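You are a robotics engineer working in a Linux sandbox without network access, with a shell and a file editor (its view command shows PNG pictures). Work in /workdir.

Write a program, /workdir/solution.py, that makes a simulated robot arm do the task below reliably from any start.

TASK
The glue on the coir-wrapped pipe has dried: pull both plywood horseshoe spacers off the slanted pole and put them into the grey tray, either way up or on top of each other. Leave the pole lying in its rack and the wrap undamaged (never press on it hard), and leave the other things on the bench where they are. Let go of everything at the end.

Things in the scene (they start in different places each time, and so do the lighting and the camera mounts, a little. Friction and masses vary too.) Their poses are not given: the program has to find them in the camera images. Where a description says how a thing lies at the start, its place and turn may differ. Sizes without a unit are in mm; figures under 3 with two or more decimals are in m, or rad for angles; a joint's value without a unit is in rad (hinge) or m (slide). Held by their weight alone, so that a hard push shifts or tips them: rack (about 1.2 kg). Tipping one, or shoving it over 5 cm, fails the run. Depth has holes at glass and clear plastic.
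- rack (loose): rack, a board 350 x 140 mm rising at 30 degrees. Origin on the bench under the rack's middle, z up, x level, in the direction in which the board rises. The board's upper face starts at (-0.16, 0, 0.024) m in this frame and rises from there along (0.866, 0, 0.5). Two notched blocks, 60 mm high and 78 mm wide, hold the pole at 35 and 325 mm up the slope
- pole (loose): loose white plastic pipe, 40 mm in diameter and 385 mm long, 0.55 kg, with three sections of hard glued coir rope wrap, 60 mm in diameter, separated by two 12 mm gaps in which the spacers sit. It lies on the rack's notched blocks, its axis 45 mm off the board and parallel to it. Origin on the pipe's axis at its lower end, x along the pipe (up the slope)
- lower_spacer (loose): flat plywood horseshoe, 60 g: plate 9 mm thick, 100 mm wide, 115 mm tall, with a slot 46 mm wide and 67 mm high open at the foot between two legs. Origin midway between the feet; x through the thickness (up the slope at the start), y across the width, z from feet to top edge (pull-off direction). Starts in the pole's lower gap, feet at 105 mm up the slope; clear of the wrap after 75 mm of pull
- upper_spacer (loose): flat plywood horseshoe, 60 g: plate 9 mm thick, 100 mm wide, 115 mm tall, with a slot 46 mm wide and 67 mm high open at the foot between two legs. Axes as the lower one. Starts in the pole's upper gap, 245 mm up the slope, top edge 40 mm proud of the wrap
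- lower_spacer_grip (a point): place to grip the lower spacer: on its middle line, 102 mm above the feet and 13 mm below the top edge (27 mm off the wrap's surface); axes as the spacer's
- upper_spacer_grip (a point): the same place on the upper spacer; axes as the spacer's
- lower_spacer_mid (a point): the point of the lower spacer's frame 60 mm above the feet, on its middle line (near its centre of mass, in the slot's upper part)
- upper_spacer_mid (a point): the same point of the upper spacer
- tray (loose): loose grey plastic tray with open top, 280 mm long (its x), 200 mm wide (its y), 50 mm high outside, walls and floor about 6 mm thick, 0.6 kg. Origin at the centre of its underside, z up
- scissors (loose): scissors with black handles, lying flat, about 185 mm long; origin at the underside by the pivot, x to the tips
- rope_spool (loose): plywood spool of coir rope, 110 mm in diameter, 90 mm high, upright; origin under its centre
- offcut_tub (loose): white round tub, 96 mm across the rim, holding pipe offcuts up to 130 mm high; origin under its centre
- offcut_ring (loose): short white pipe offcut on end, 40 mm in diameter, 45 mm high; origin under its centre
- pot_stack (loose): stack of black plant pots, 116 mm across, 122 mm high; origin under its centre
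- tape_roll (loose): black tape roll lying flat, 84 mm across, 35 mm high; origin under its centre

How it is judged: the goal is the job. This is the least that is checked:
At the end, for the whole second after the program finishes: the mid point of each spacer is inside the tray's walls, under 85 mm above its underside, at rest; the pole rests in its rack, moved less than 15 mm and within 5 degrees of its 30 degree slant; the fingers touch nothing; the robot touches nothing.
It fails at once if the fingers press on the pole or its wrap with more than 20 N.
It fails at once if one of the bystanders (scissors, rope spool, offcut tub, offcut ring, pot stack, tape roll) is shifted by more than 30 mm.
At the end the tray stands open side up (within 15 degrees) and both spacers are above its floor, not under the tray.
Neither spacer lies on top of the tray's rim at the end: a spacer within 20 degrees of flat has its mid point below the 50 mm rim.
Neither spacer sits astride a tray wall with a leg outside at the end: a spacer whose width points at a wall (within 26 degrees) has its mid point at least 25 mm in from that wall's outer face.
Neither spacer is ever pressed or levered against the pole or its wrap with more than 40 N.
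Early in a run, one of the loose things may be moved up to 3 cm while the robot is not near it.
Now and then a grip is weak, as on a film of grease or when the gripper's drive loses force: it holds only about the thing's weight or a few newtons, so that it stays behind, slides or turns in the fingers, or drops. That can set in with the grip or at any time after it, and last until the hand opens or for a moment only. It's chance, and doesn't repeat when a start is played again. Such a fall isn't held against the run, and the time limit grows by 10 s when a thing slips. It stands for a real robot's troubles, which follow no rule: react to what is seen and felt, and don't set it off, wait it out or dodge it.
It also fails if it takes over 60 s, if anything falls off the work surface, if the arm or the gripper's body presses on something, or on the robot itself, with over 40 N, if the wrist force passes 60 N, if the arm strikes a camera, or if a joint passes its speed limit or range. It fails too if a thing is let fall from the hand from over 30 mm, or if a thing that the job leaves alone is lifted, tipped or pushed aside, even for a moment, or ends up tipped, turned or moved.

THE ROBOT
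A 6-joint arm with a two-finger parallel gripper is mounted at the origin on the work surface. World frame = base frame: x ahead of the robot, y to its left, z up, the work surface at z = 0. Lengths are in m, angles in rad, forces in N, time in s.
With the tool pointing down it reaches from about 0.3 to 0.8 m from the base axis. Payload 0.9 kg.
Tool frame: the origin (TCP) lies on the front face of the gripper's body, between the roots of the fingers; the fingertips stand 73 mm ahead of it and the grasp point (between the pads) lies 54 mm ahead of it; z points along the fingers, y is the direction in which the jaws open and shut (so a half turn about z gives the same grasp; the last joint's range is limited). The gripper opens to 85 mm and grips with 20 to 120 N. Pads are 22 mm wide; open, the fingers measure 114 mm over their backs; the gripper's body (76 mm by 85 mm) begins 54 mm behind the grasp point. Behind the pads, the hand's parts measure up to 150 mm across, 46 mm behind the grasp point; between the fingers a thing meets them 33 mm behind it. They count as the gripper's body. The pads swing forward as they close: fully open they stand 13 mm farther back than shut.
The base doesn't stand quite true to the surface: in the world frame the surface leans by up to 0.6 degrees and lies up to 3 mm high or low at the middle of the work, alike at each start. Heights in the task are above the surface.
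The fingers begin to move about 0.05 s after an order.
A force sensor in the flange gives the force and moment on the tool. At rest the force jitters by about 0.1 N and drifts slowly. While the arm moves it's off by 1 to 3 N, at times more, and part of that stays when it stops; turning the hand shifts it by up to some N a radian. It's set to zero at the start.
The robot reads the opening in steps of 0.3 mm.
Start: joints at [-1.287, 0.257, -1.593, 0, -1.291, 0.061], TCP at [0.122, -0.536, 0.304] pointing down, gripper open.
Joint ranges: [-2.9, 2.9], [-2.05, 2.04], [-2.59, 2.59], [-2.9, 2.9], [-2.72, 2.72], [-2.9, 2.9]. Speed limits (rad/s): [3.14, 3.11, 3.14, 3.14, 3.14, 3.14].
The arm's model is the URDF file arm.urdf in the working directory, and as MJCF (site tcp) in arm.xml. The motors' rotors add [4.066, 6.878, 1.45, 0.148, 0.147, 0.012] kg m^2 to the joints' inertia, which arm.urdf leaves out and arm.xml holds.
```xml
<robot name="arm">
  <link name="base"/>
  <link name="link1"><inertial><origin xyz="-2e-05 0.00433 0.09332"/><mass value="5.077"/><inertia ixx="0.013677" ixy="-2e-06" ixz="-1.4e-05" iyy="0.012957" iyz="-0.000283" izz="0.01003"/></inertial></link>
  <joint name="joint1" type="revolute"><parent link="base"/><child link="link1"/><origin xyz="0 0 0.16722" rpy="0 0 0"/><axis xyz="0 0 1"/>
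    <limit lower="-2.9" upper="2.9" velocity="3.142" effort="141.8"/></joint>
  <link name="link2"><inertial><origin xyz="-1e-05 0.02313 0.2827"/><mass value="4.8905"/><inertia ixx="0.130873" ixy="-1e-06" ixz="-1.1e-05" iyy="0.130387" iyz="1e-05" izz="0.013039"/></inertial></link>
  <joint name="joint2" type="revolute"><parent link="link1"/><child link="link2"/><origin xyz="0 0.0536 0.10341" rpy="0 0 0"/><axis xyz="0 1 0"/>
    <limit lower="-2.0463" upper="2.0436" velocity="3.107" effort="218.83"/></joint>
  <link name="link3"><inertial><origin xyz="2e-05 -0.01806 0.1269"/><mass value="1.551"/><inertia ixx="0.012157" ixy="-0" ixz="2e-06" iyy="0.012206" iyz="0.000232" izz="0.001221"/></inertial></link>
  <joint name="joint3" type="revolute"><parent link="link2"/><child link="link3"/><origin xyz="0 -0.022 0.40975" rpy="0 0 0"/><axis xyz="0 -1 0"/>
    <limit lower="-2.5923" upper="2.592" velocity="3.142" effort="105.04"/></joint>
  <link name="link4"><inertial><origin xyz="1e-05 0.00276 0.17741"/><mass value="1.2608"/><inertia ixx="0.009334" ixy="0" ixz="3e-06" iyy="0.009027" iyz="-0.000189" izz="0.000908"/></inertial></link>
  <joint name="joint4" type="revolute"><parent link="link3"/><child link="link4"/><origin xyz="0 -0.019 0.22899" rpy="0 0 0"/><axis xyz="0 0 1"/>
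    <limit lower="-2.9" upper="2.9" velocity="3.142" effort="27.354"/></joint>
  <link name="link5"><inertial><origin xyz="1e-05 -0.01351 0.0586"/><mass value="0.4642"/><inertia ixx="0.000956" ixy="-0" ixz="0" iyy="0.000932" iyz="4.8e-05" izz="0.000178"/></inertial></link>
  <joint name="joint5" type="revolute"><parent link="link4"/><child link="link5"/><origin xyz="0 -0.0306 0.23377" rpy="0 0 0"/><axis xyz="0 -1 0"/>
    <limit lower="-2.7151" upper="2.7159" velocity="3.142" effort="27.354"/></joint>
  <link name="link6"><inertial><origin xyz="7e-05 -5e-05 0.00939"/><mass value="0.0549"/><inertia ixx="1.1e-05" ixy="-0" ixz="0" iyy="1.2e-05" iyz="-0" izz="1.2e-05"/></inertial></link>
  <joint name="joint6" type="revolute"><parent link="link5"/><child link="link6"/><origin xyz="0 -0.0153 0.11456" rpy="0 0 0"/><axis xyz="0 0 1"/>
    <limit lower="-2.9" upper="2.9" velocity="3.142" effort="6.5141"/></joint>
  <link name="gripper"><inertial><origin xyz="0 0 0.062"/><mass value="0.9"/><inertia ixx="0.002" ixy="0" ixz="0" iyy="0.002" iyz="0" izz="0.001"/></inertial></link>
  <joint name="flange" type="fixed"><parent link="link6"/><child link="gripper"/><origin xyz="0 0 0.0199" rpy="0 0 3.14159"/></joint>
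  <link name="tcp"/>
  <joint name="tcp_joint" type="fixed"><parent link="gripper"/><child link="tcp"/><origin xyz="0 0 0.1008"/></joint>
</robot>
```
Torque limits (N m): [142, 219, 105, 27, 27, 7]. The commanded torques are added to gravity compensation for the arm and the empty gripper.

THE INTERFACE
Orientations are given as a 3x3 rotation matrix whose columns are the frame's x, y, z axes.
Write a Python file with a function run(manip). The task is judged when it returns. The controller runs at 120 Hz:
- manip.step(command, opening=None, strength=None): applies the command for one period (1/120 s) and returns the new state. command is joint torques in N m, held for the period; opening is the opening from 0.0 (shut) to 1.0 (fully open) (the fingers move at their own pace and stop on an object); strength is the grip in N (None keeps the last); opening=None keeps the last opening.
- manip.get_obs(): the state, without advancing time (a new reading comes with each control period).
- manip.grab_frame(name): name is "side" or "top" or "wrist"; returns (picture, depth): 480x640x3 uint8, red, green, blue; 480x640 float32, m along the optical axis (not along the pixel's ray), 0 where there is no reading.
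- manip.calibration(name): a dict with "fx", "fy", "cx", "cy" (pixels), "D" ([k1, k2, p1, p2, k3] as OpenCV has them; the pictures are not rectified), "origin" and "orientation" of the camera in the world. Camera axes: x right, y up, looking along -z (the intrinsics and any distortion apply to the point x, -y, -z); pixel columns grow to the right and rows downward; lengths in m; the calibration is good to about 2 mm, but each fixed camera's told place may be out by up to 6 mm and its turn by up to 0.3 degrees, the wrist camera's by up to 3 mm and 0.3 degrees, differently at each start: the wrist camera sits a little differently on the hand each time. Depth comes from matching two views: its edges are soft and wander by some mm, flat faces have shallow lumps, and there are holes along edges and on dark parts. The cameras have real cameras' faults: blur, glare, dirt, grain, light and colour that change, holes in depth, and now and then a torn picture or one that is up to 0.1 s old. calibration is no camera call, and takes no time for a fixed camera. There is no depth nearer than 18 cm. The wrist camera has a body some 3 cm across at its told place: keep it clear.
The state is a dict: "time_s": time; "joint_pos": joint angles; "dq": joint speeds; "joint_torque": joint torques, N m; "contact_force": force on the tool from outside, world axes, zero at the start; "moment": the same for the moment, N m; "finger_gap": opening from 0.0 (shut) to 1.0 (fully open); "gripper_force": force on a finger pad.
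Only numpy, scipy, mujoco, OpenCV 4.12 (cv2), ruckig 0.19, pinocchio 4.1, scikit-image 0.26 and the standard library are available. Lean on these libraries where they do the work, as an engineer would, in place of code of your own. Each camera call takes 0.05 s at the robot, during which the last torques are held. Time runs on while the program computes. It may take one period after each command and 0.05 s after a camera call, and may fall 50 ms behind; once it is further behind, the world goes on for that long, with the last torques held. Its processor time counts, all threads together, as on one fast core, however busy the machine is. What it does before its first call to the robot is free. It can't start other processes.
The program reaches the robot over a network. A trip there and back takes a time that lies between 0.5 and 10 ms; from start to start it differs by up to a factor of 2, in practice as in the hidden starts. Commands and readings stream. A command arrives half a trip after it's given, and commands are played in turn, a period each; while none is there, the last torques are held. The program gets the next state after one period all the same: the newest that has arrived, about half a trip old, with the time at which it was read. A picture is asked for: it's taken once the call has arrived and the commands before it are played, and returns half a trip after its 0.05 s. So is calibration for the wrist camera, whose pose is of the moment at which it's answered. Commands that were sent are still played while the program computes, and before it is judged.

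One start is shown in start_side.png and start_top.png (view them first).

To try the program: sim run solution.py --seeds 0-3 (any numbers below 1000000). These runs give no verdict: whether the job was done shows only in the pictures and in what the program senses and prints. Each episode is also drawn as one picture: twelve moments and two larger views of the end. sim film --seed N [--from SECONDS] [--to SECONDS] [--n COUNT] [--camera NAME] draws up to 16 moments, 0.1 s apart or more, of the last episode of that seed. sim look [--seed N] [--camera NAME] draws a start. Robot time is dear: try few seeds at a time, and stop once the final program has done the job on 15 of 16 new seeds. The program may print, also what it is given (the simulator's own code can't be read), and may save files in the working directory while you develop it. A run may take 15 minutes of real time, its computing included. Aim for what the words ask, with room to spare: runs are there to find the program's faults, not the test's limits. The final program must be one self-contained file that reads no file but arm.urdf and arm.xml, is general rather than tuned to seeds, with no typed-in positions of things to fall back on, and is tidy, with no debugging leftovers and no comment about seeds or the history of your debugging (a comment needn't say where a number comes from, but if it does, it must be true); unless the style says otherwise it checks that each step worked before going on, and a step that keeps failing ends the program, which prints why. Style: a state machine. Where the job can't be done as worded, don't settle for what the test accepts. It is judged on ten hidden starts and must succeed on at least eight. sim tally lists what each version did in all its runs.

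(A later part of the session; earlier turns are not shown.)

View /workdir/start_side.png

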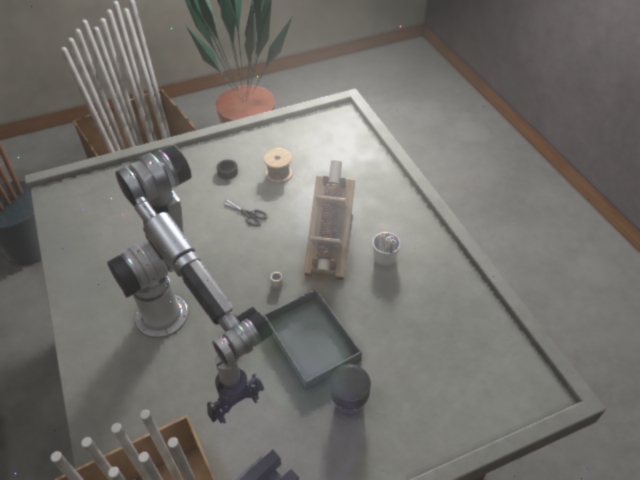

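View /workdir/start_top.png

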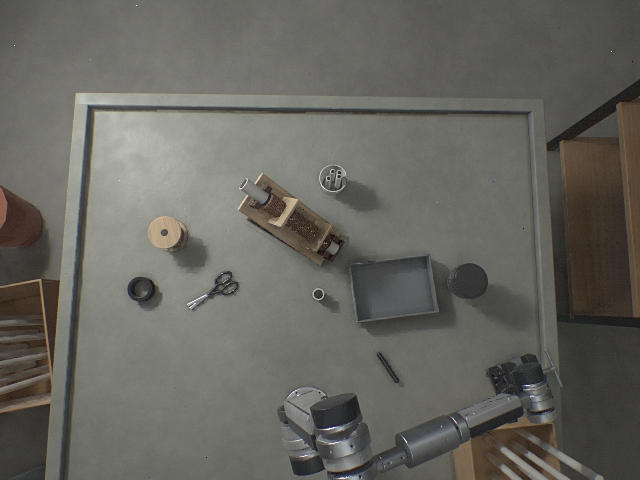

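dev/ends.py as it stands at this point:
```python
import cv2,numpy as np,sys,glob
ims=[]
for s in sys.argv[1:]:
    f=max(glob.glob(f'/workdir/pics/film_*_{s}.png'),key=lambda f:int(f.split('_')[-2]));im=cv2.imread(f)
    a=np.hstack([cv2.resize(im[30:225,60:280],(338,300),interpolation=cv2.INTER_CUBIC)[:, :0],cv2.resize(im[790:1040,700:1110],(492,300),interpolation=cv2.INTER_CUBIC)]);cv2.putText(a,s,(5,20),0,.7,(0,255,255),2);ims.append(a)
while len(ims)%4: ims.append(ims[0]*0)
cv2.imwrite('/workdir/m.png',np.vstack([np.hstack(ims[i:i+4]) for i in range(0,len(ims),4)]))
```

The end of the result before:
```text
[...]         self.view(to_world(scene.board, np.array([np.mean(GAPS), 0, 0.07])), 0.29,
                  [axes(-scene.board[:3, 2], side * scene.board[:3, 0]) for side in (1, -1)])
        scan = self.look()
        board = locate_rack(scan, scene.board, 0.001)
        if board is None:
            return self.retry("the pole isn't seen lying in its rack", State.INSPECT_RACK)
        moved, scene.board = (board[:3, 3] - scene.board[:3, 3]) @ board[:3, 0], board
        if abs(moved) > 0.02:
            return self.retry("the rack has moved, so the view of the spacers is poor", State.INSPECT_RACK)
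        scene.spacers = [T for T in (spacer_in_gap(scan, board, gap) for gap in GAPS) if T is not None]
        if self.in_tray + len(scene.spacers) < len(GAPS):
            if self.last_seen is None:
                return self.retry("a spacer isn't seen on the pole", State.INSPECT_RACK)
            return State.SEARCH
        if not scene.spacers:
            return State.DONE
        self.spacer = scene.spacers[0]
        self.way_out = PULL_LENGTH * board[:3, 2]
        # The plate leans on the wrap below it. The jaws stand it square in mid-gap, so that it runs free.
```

```bash
cd /workdir; sim run solution.py --seeds 100-107 > dev/f1.txt; grep -vE "^ +[0-9.]+ s  [A-Z_]+$|printed|drawn" dev/f1.txt; python dev/ends.py $(seq 100 107)
```

View /workdir/m.png

```text
seed 100: ran (29.46 s, 0.78 s of it while the program computed)
  peaks (forces smoothed over 0.04 s; joint_speed as a share of its limit): {'wrist_N': 7.74, 'joint_speed': 0.42}
    Done: both spacers are in the tray and the pole is in its rack.
seed 101: ran (29.98 s, 0.82 s of it while the program computed)
  peaks (forces smoothed over 0.04 s; joint_speed as a share of its limit): {'wrist_N': 6.28, 'joint_speed': 0.59}
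    Done: both spacers are in the tray and the pole is in its rack.
seed 102: ran (37.54 s, 0.94 s of it while the program computed)
  peaks (forces smoothed over 0.04 s; joint_speed as a share of its limit): {'wrist_N': 18.14, 'joint_speed': 0.59}
             the grip is weak
    Done: both spacers are in the tray and the pole is in its rack.
seed 103: ran (29.64 s, 0.84 s of it while the program computed)
  peaks (forces smoothed over 0.04 s; joint_speed as a share of its limit): {'wrist_N': 6.28, 'joint_speed': 0.54}
    Done: both spacers are in the tray and the pole is in its rack.
seed 104: ran (32.93 s, 0.98 s of it while the program computed)
  peaks (forces smoothed over 0.04 s; joint_speed as a share of its limit): {'wrist_N': 5.3, 'joint_speed': 0.59}
    Done: both spacers are in the tray and the pole is in its rack.
seed 105: ran (32.45 s, 0.92 s of it while the program computed)
  peaks (forces smoothed over 0.04 s; joint_speed as a share of its limit): {'wrist_N': 6.25, 'joint_speed': 0.58}
    Done: both spacers are in the tray and the pole is in its rack.
seed 106: ran (29.59 s, 0.78 s of it while the program computed)
  peaks (forces smoothed over 0.04 s; joint_speed as a share of its limit): {'wrist_N': 6.56, 'joint_speed': 0.48}
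    Done: both spacers are in the tray and the pole is in its rack.
seed 107: ran (36.12 s, 1.02 s of it while the program computed)
  peaks (forces smoothed over 0.04 s; joint_speed as a share of its limit): {'wrist_N': 5.09, 'joint_speed': 0.58}
             the grip is weak
    Done: both spacers are in the tray and the pole is in its rack.
8 run
```

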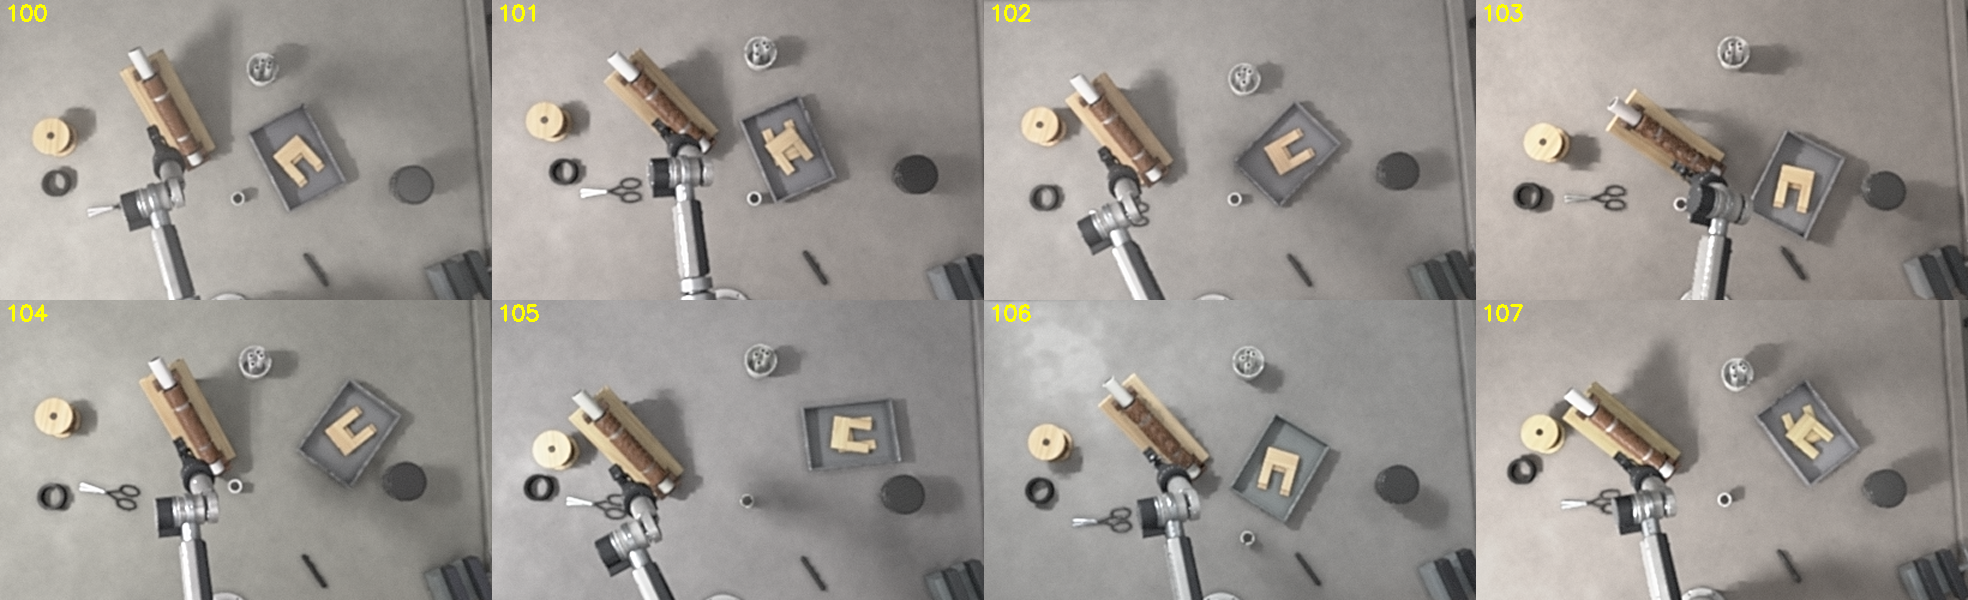

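```bash
cd /workdir; sed -n '/^seed 102: ran/,/^seed 103: ran/p' dev/f1.txt
```

```text
seed 102: ran (37.54 s, 0.94 s of it while the program computed)
  peaks (forces smoothed over 0.04 s; joint_speed as a share of its limit): {'wrist_N': 18.14, 'joint_speed': 0.59}
  printed:
      0.0 s  SURVEY
      0.5 s  INSPECT_RACK
      2.9 s  GRIP
      5.6 s  EXTRACT
             the grip is weak
      7.7 s  INSPECT_RACK
      8.7 s  GRIP
     11.4 s  EXTRACT
     13.1 s  CARRY
     15.7 s  LAY_DOWN
     19.6 s  INSPECT_TRAY
     21.3 s  INSPECT_RACK
     22.9 s  GRIP
     25.6 s  EXTRACT
     27.3 s  CARRY
     29.3 s  LAY_DOWN
     33.0 s  INSPECT_TRAY
     34.7 s  INSPECT_RACK
    Done: both spacers are in the tray and the pole is in its rack.
seed 103: ran (29.64 s, 0.84 s of it while the program computed)
```

```bash
cd /workdir; sim film --seed 102 --from 6.0 --to 7.5 --n 16 --camera wrist
```

```text
picture: /workdir/pics/part_3_102.png
```

View /workdir/pics/part_3_102.png

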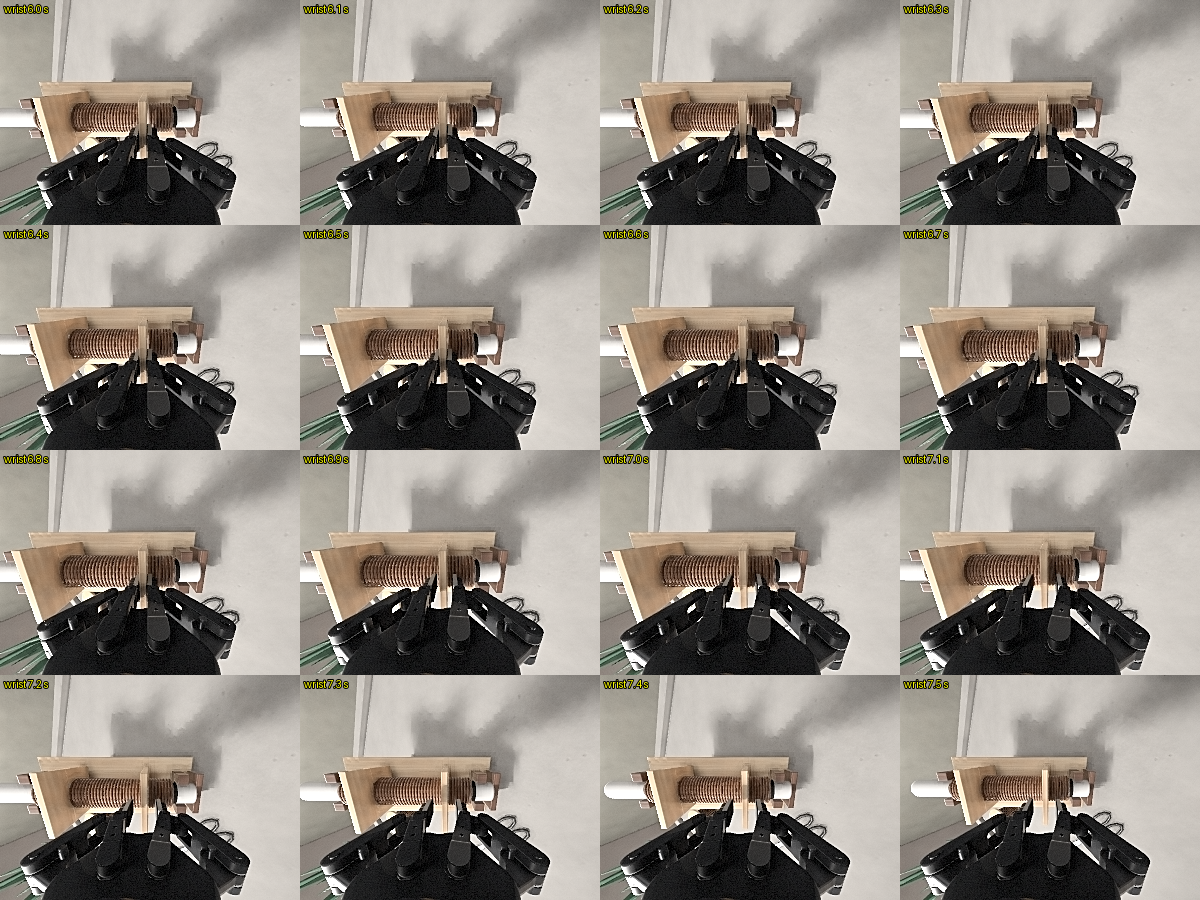

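```bash
cd /workdir; sim run solution.py --seeds 108-115 > dev/f2.txt; grep -vE "^ +[0-9.]+ s  [A-Z_]+$|printed|drawn" dev/f2.txt; python dev/ends.py $(seq 108 115)
```

View /workdir/m.png

```text
seed 108: ran (33.55 s, 0.8 s of it while the program computed)
  peaks (forces smoothed over 0.04 s; joint_speed as a share of its limit): {'wrist_N': 7.11, 'joint_speed': 0.59}
             the grip is weak
    Done: both spacers are in the tray and the pole is in its rack.
seed 109: ran (29.27 s, 0.85 s of it while the program computed)
  peaks (forces smoothed over 0.04 s; joint_speed as a share of its limit): {'wrist_N': 5.27, 'joint_speed': 0.59}
    Done: both spacers are in the tray and the pole is in its rack.
seed 110: ran (30.57 s, 0.9 s of it while the program computed)
  peaks (forces smoothed over 0.04 s; joint_speed as a share of its limit): {'wrist_N': 6.23, 'joint_speed': 0.58}
    Done: both spacers are in the tray and the pole is in its rack.
seed 111: ran (29.84 s, 0.69 s of it while the program computed)
  peaks (forces smoothed over 0.04 s; joint_speed as a share of its limit): {'wrist_N': 6.77, 'joint_speed': 0.62}
    Done: both spacers are in the tray and the pole is in its rack.
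seed 112: ran (30.76 s, 0.88 s of it while the program computed)
  peaks (forces smoothed over 0.04 s; joint_speed as a share of its limit): {'wrist_N': 6.49, 'joint_speed': 0.58}
    Done: both spacers are in the tray and the pole is in its rack.
seed 113: ran (29.32 s, 1.1 s of it while the program computed)
  peaks (forces smoothed over 0.04 s; joint_speed as a share of its limit): {'wrist_N': 5.91, 'joint_speed': 0.57}
    Done: both spacers are in the tray and the pole is in its rack.
seed 114: ran (30.14 s, 0.84 s of it while the program computed)
  peaks (forces smoothed over 0.04 s; joint_speed as a share of its limit): {'wrist_N': 6.33, 'joint_speed': 0.59}
    Done: both spacers are in the tray and the pole is in its rack.
seed 115: ran (30.72 s, 1.02 s of it while the program computed)
  peaks (forces smoothed over 0.04 s; joint_speed as a share of its limit): {'wrist_N': 6.07, 'joint_speed': 0.62}
    Done: both spacers are in the tray and the pole is in its rack.
8 run
```

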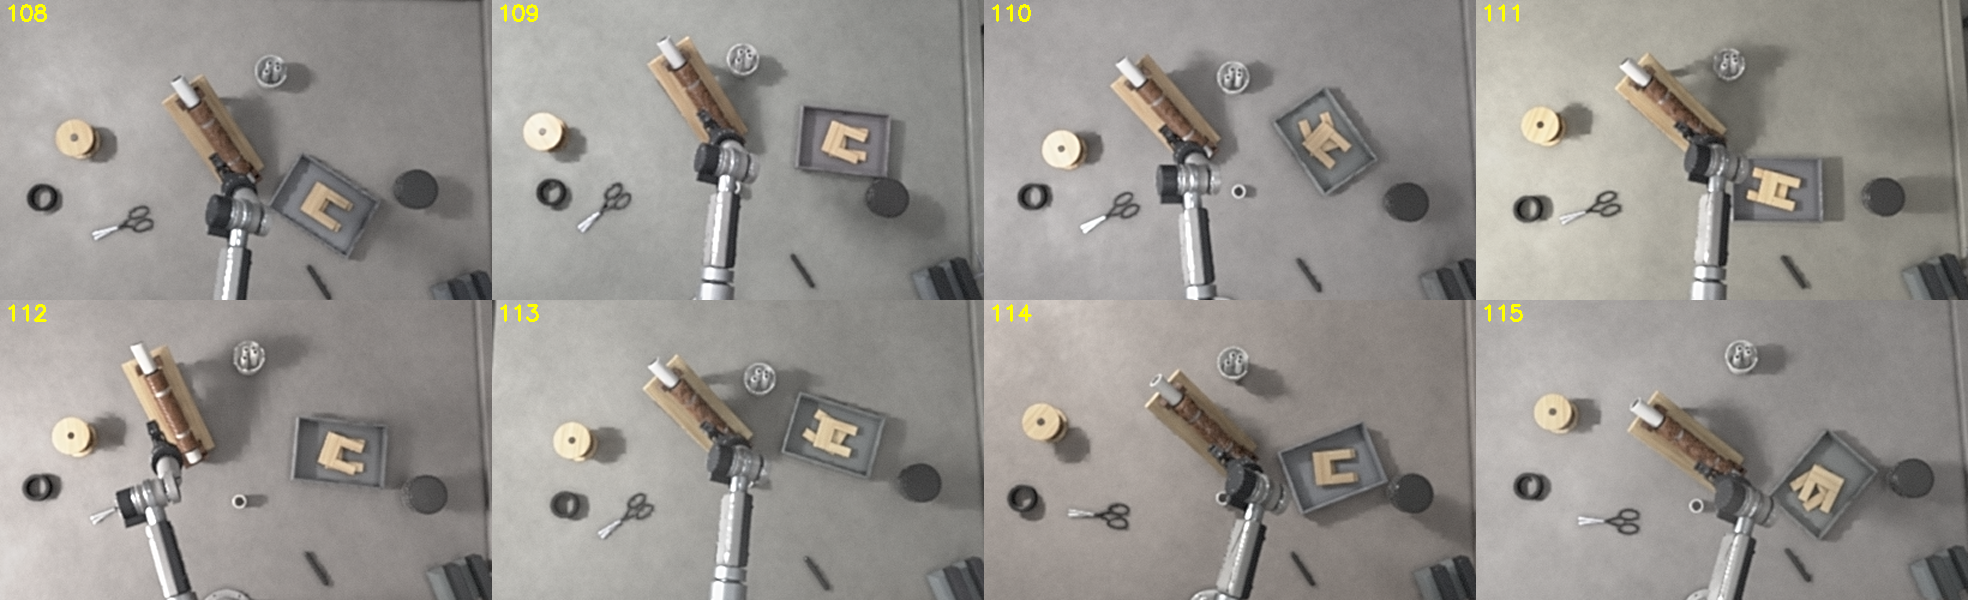

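```bash
cd /workdir; sim tally | tail -20; grep -niE "seed|debug|pickle|open\(" solution.py; rm -rf data m.png m2.png m3.png __pycache__; ls
```

```text
version 1, dev/cap.py: 6 runs, on seeds 0-5; peak wrist force 0 N, highest fall 0 mm, largest shift of a thing to be left alone 0 mm
version 2, dev/cap2.py: 3 runs, on seeds 1-3; peak wrist force 2 N, highest fall 0 mm, largest shift of a thing to be left alone 0 mm
version 3, dev/t.py: 1 runs, on seeds 0; peak wrist force 18 N, highest fall 0 mm, largest shift of a thing to be left alone 0 mm
version 4, dev/t.py: 1 runs, on seeds 0; peak wrist force 7 N, highest fall 0 mm, largest shift of a thing to be left alone 0 mm
version 5, dev/t.py: 4 runs, on seeds 1-4; peak wrist force 7 N, highest fall 5 mm, largest shift of a thing to be left alone 0 mm
version 6, dev/t.py: 4 runs, on seeds 1-4; peak wrist force 7 N, highest fall 113 mm, largest shift of a thing to be left alone 13 mm
version 7, dev/t.py: 6 runs, on seeds 0,3,5-8; peak wrist force 16 N, highest fall 164 mm, largest shift of a thing to be left alone 5 mm
version 8, dev/t.py: 5 runs, on seeds 2,5-8; peak wrist force 14 N, highest fall 46 mm, largest shift of a thing to be left alone 14 mm
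version 9, dev/t.py: 3 runs, on seeds 5,7,9; peak wrist force 18 N, highest fall 72 mm, largest shift of a thing to be left alone 23 mm
version 10, solution.py as it stands: 16 runs, on seeds 100-115; peak wrist force 18 N, highest fall 0 mm, largest shift of a thing to be left alone 1 mm
arm.urdf
arm.xml
dev
pics
solution.py
start_side.png
start_top.png
```

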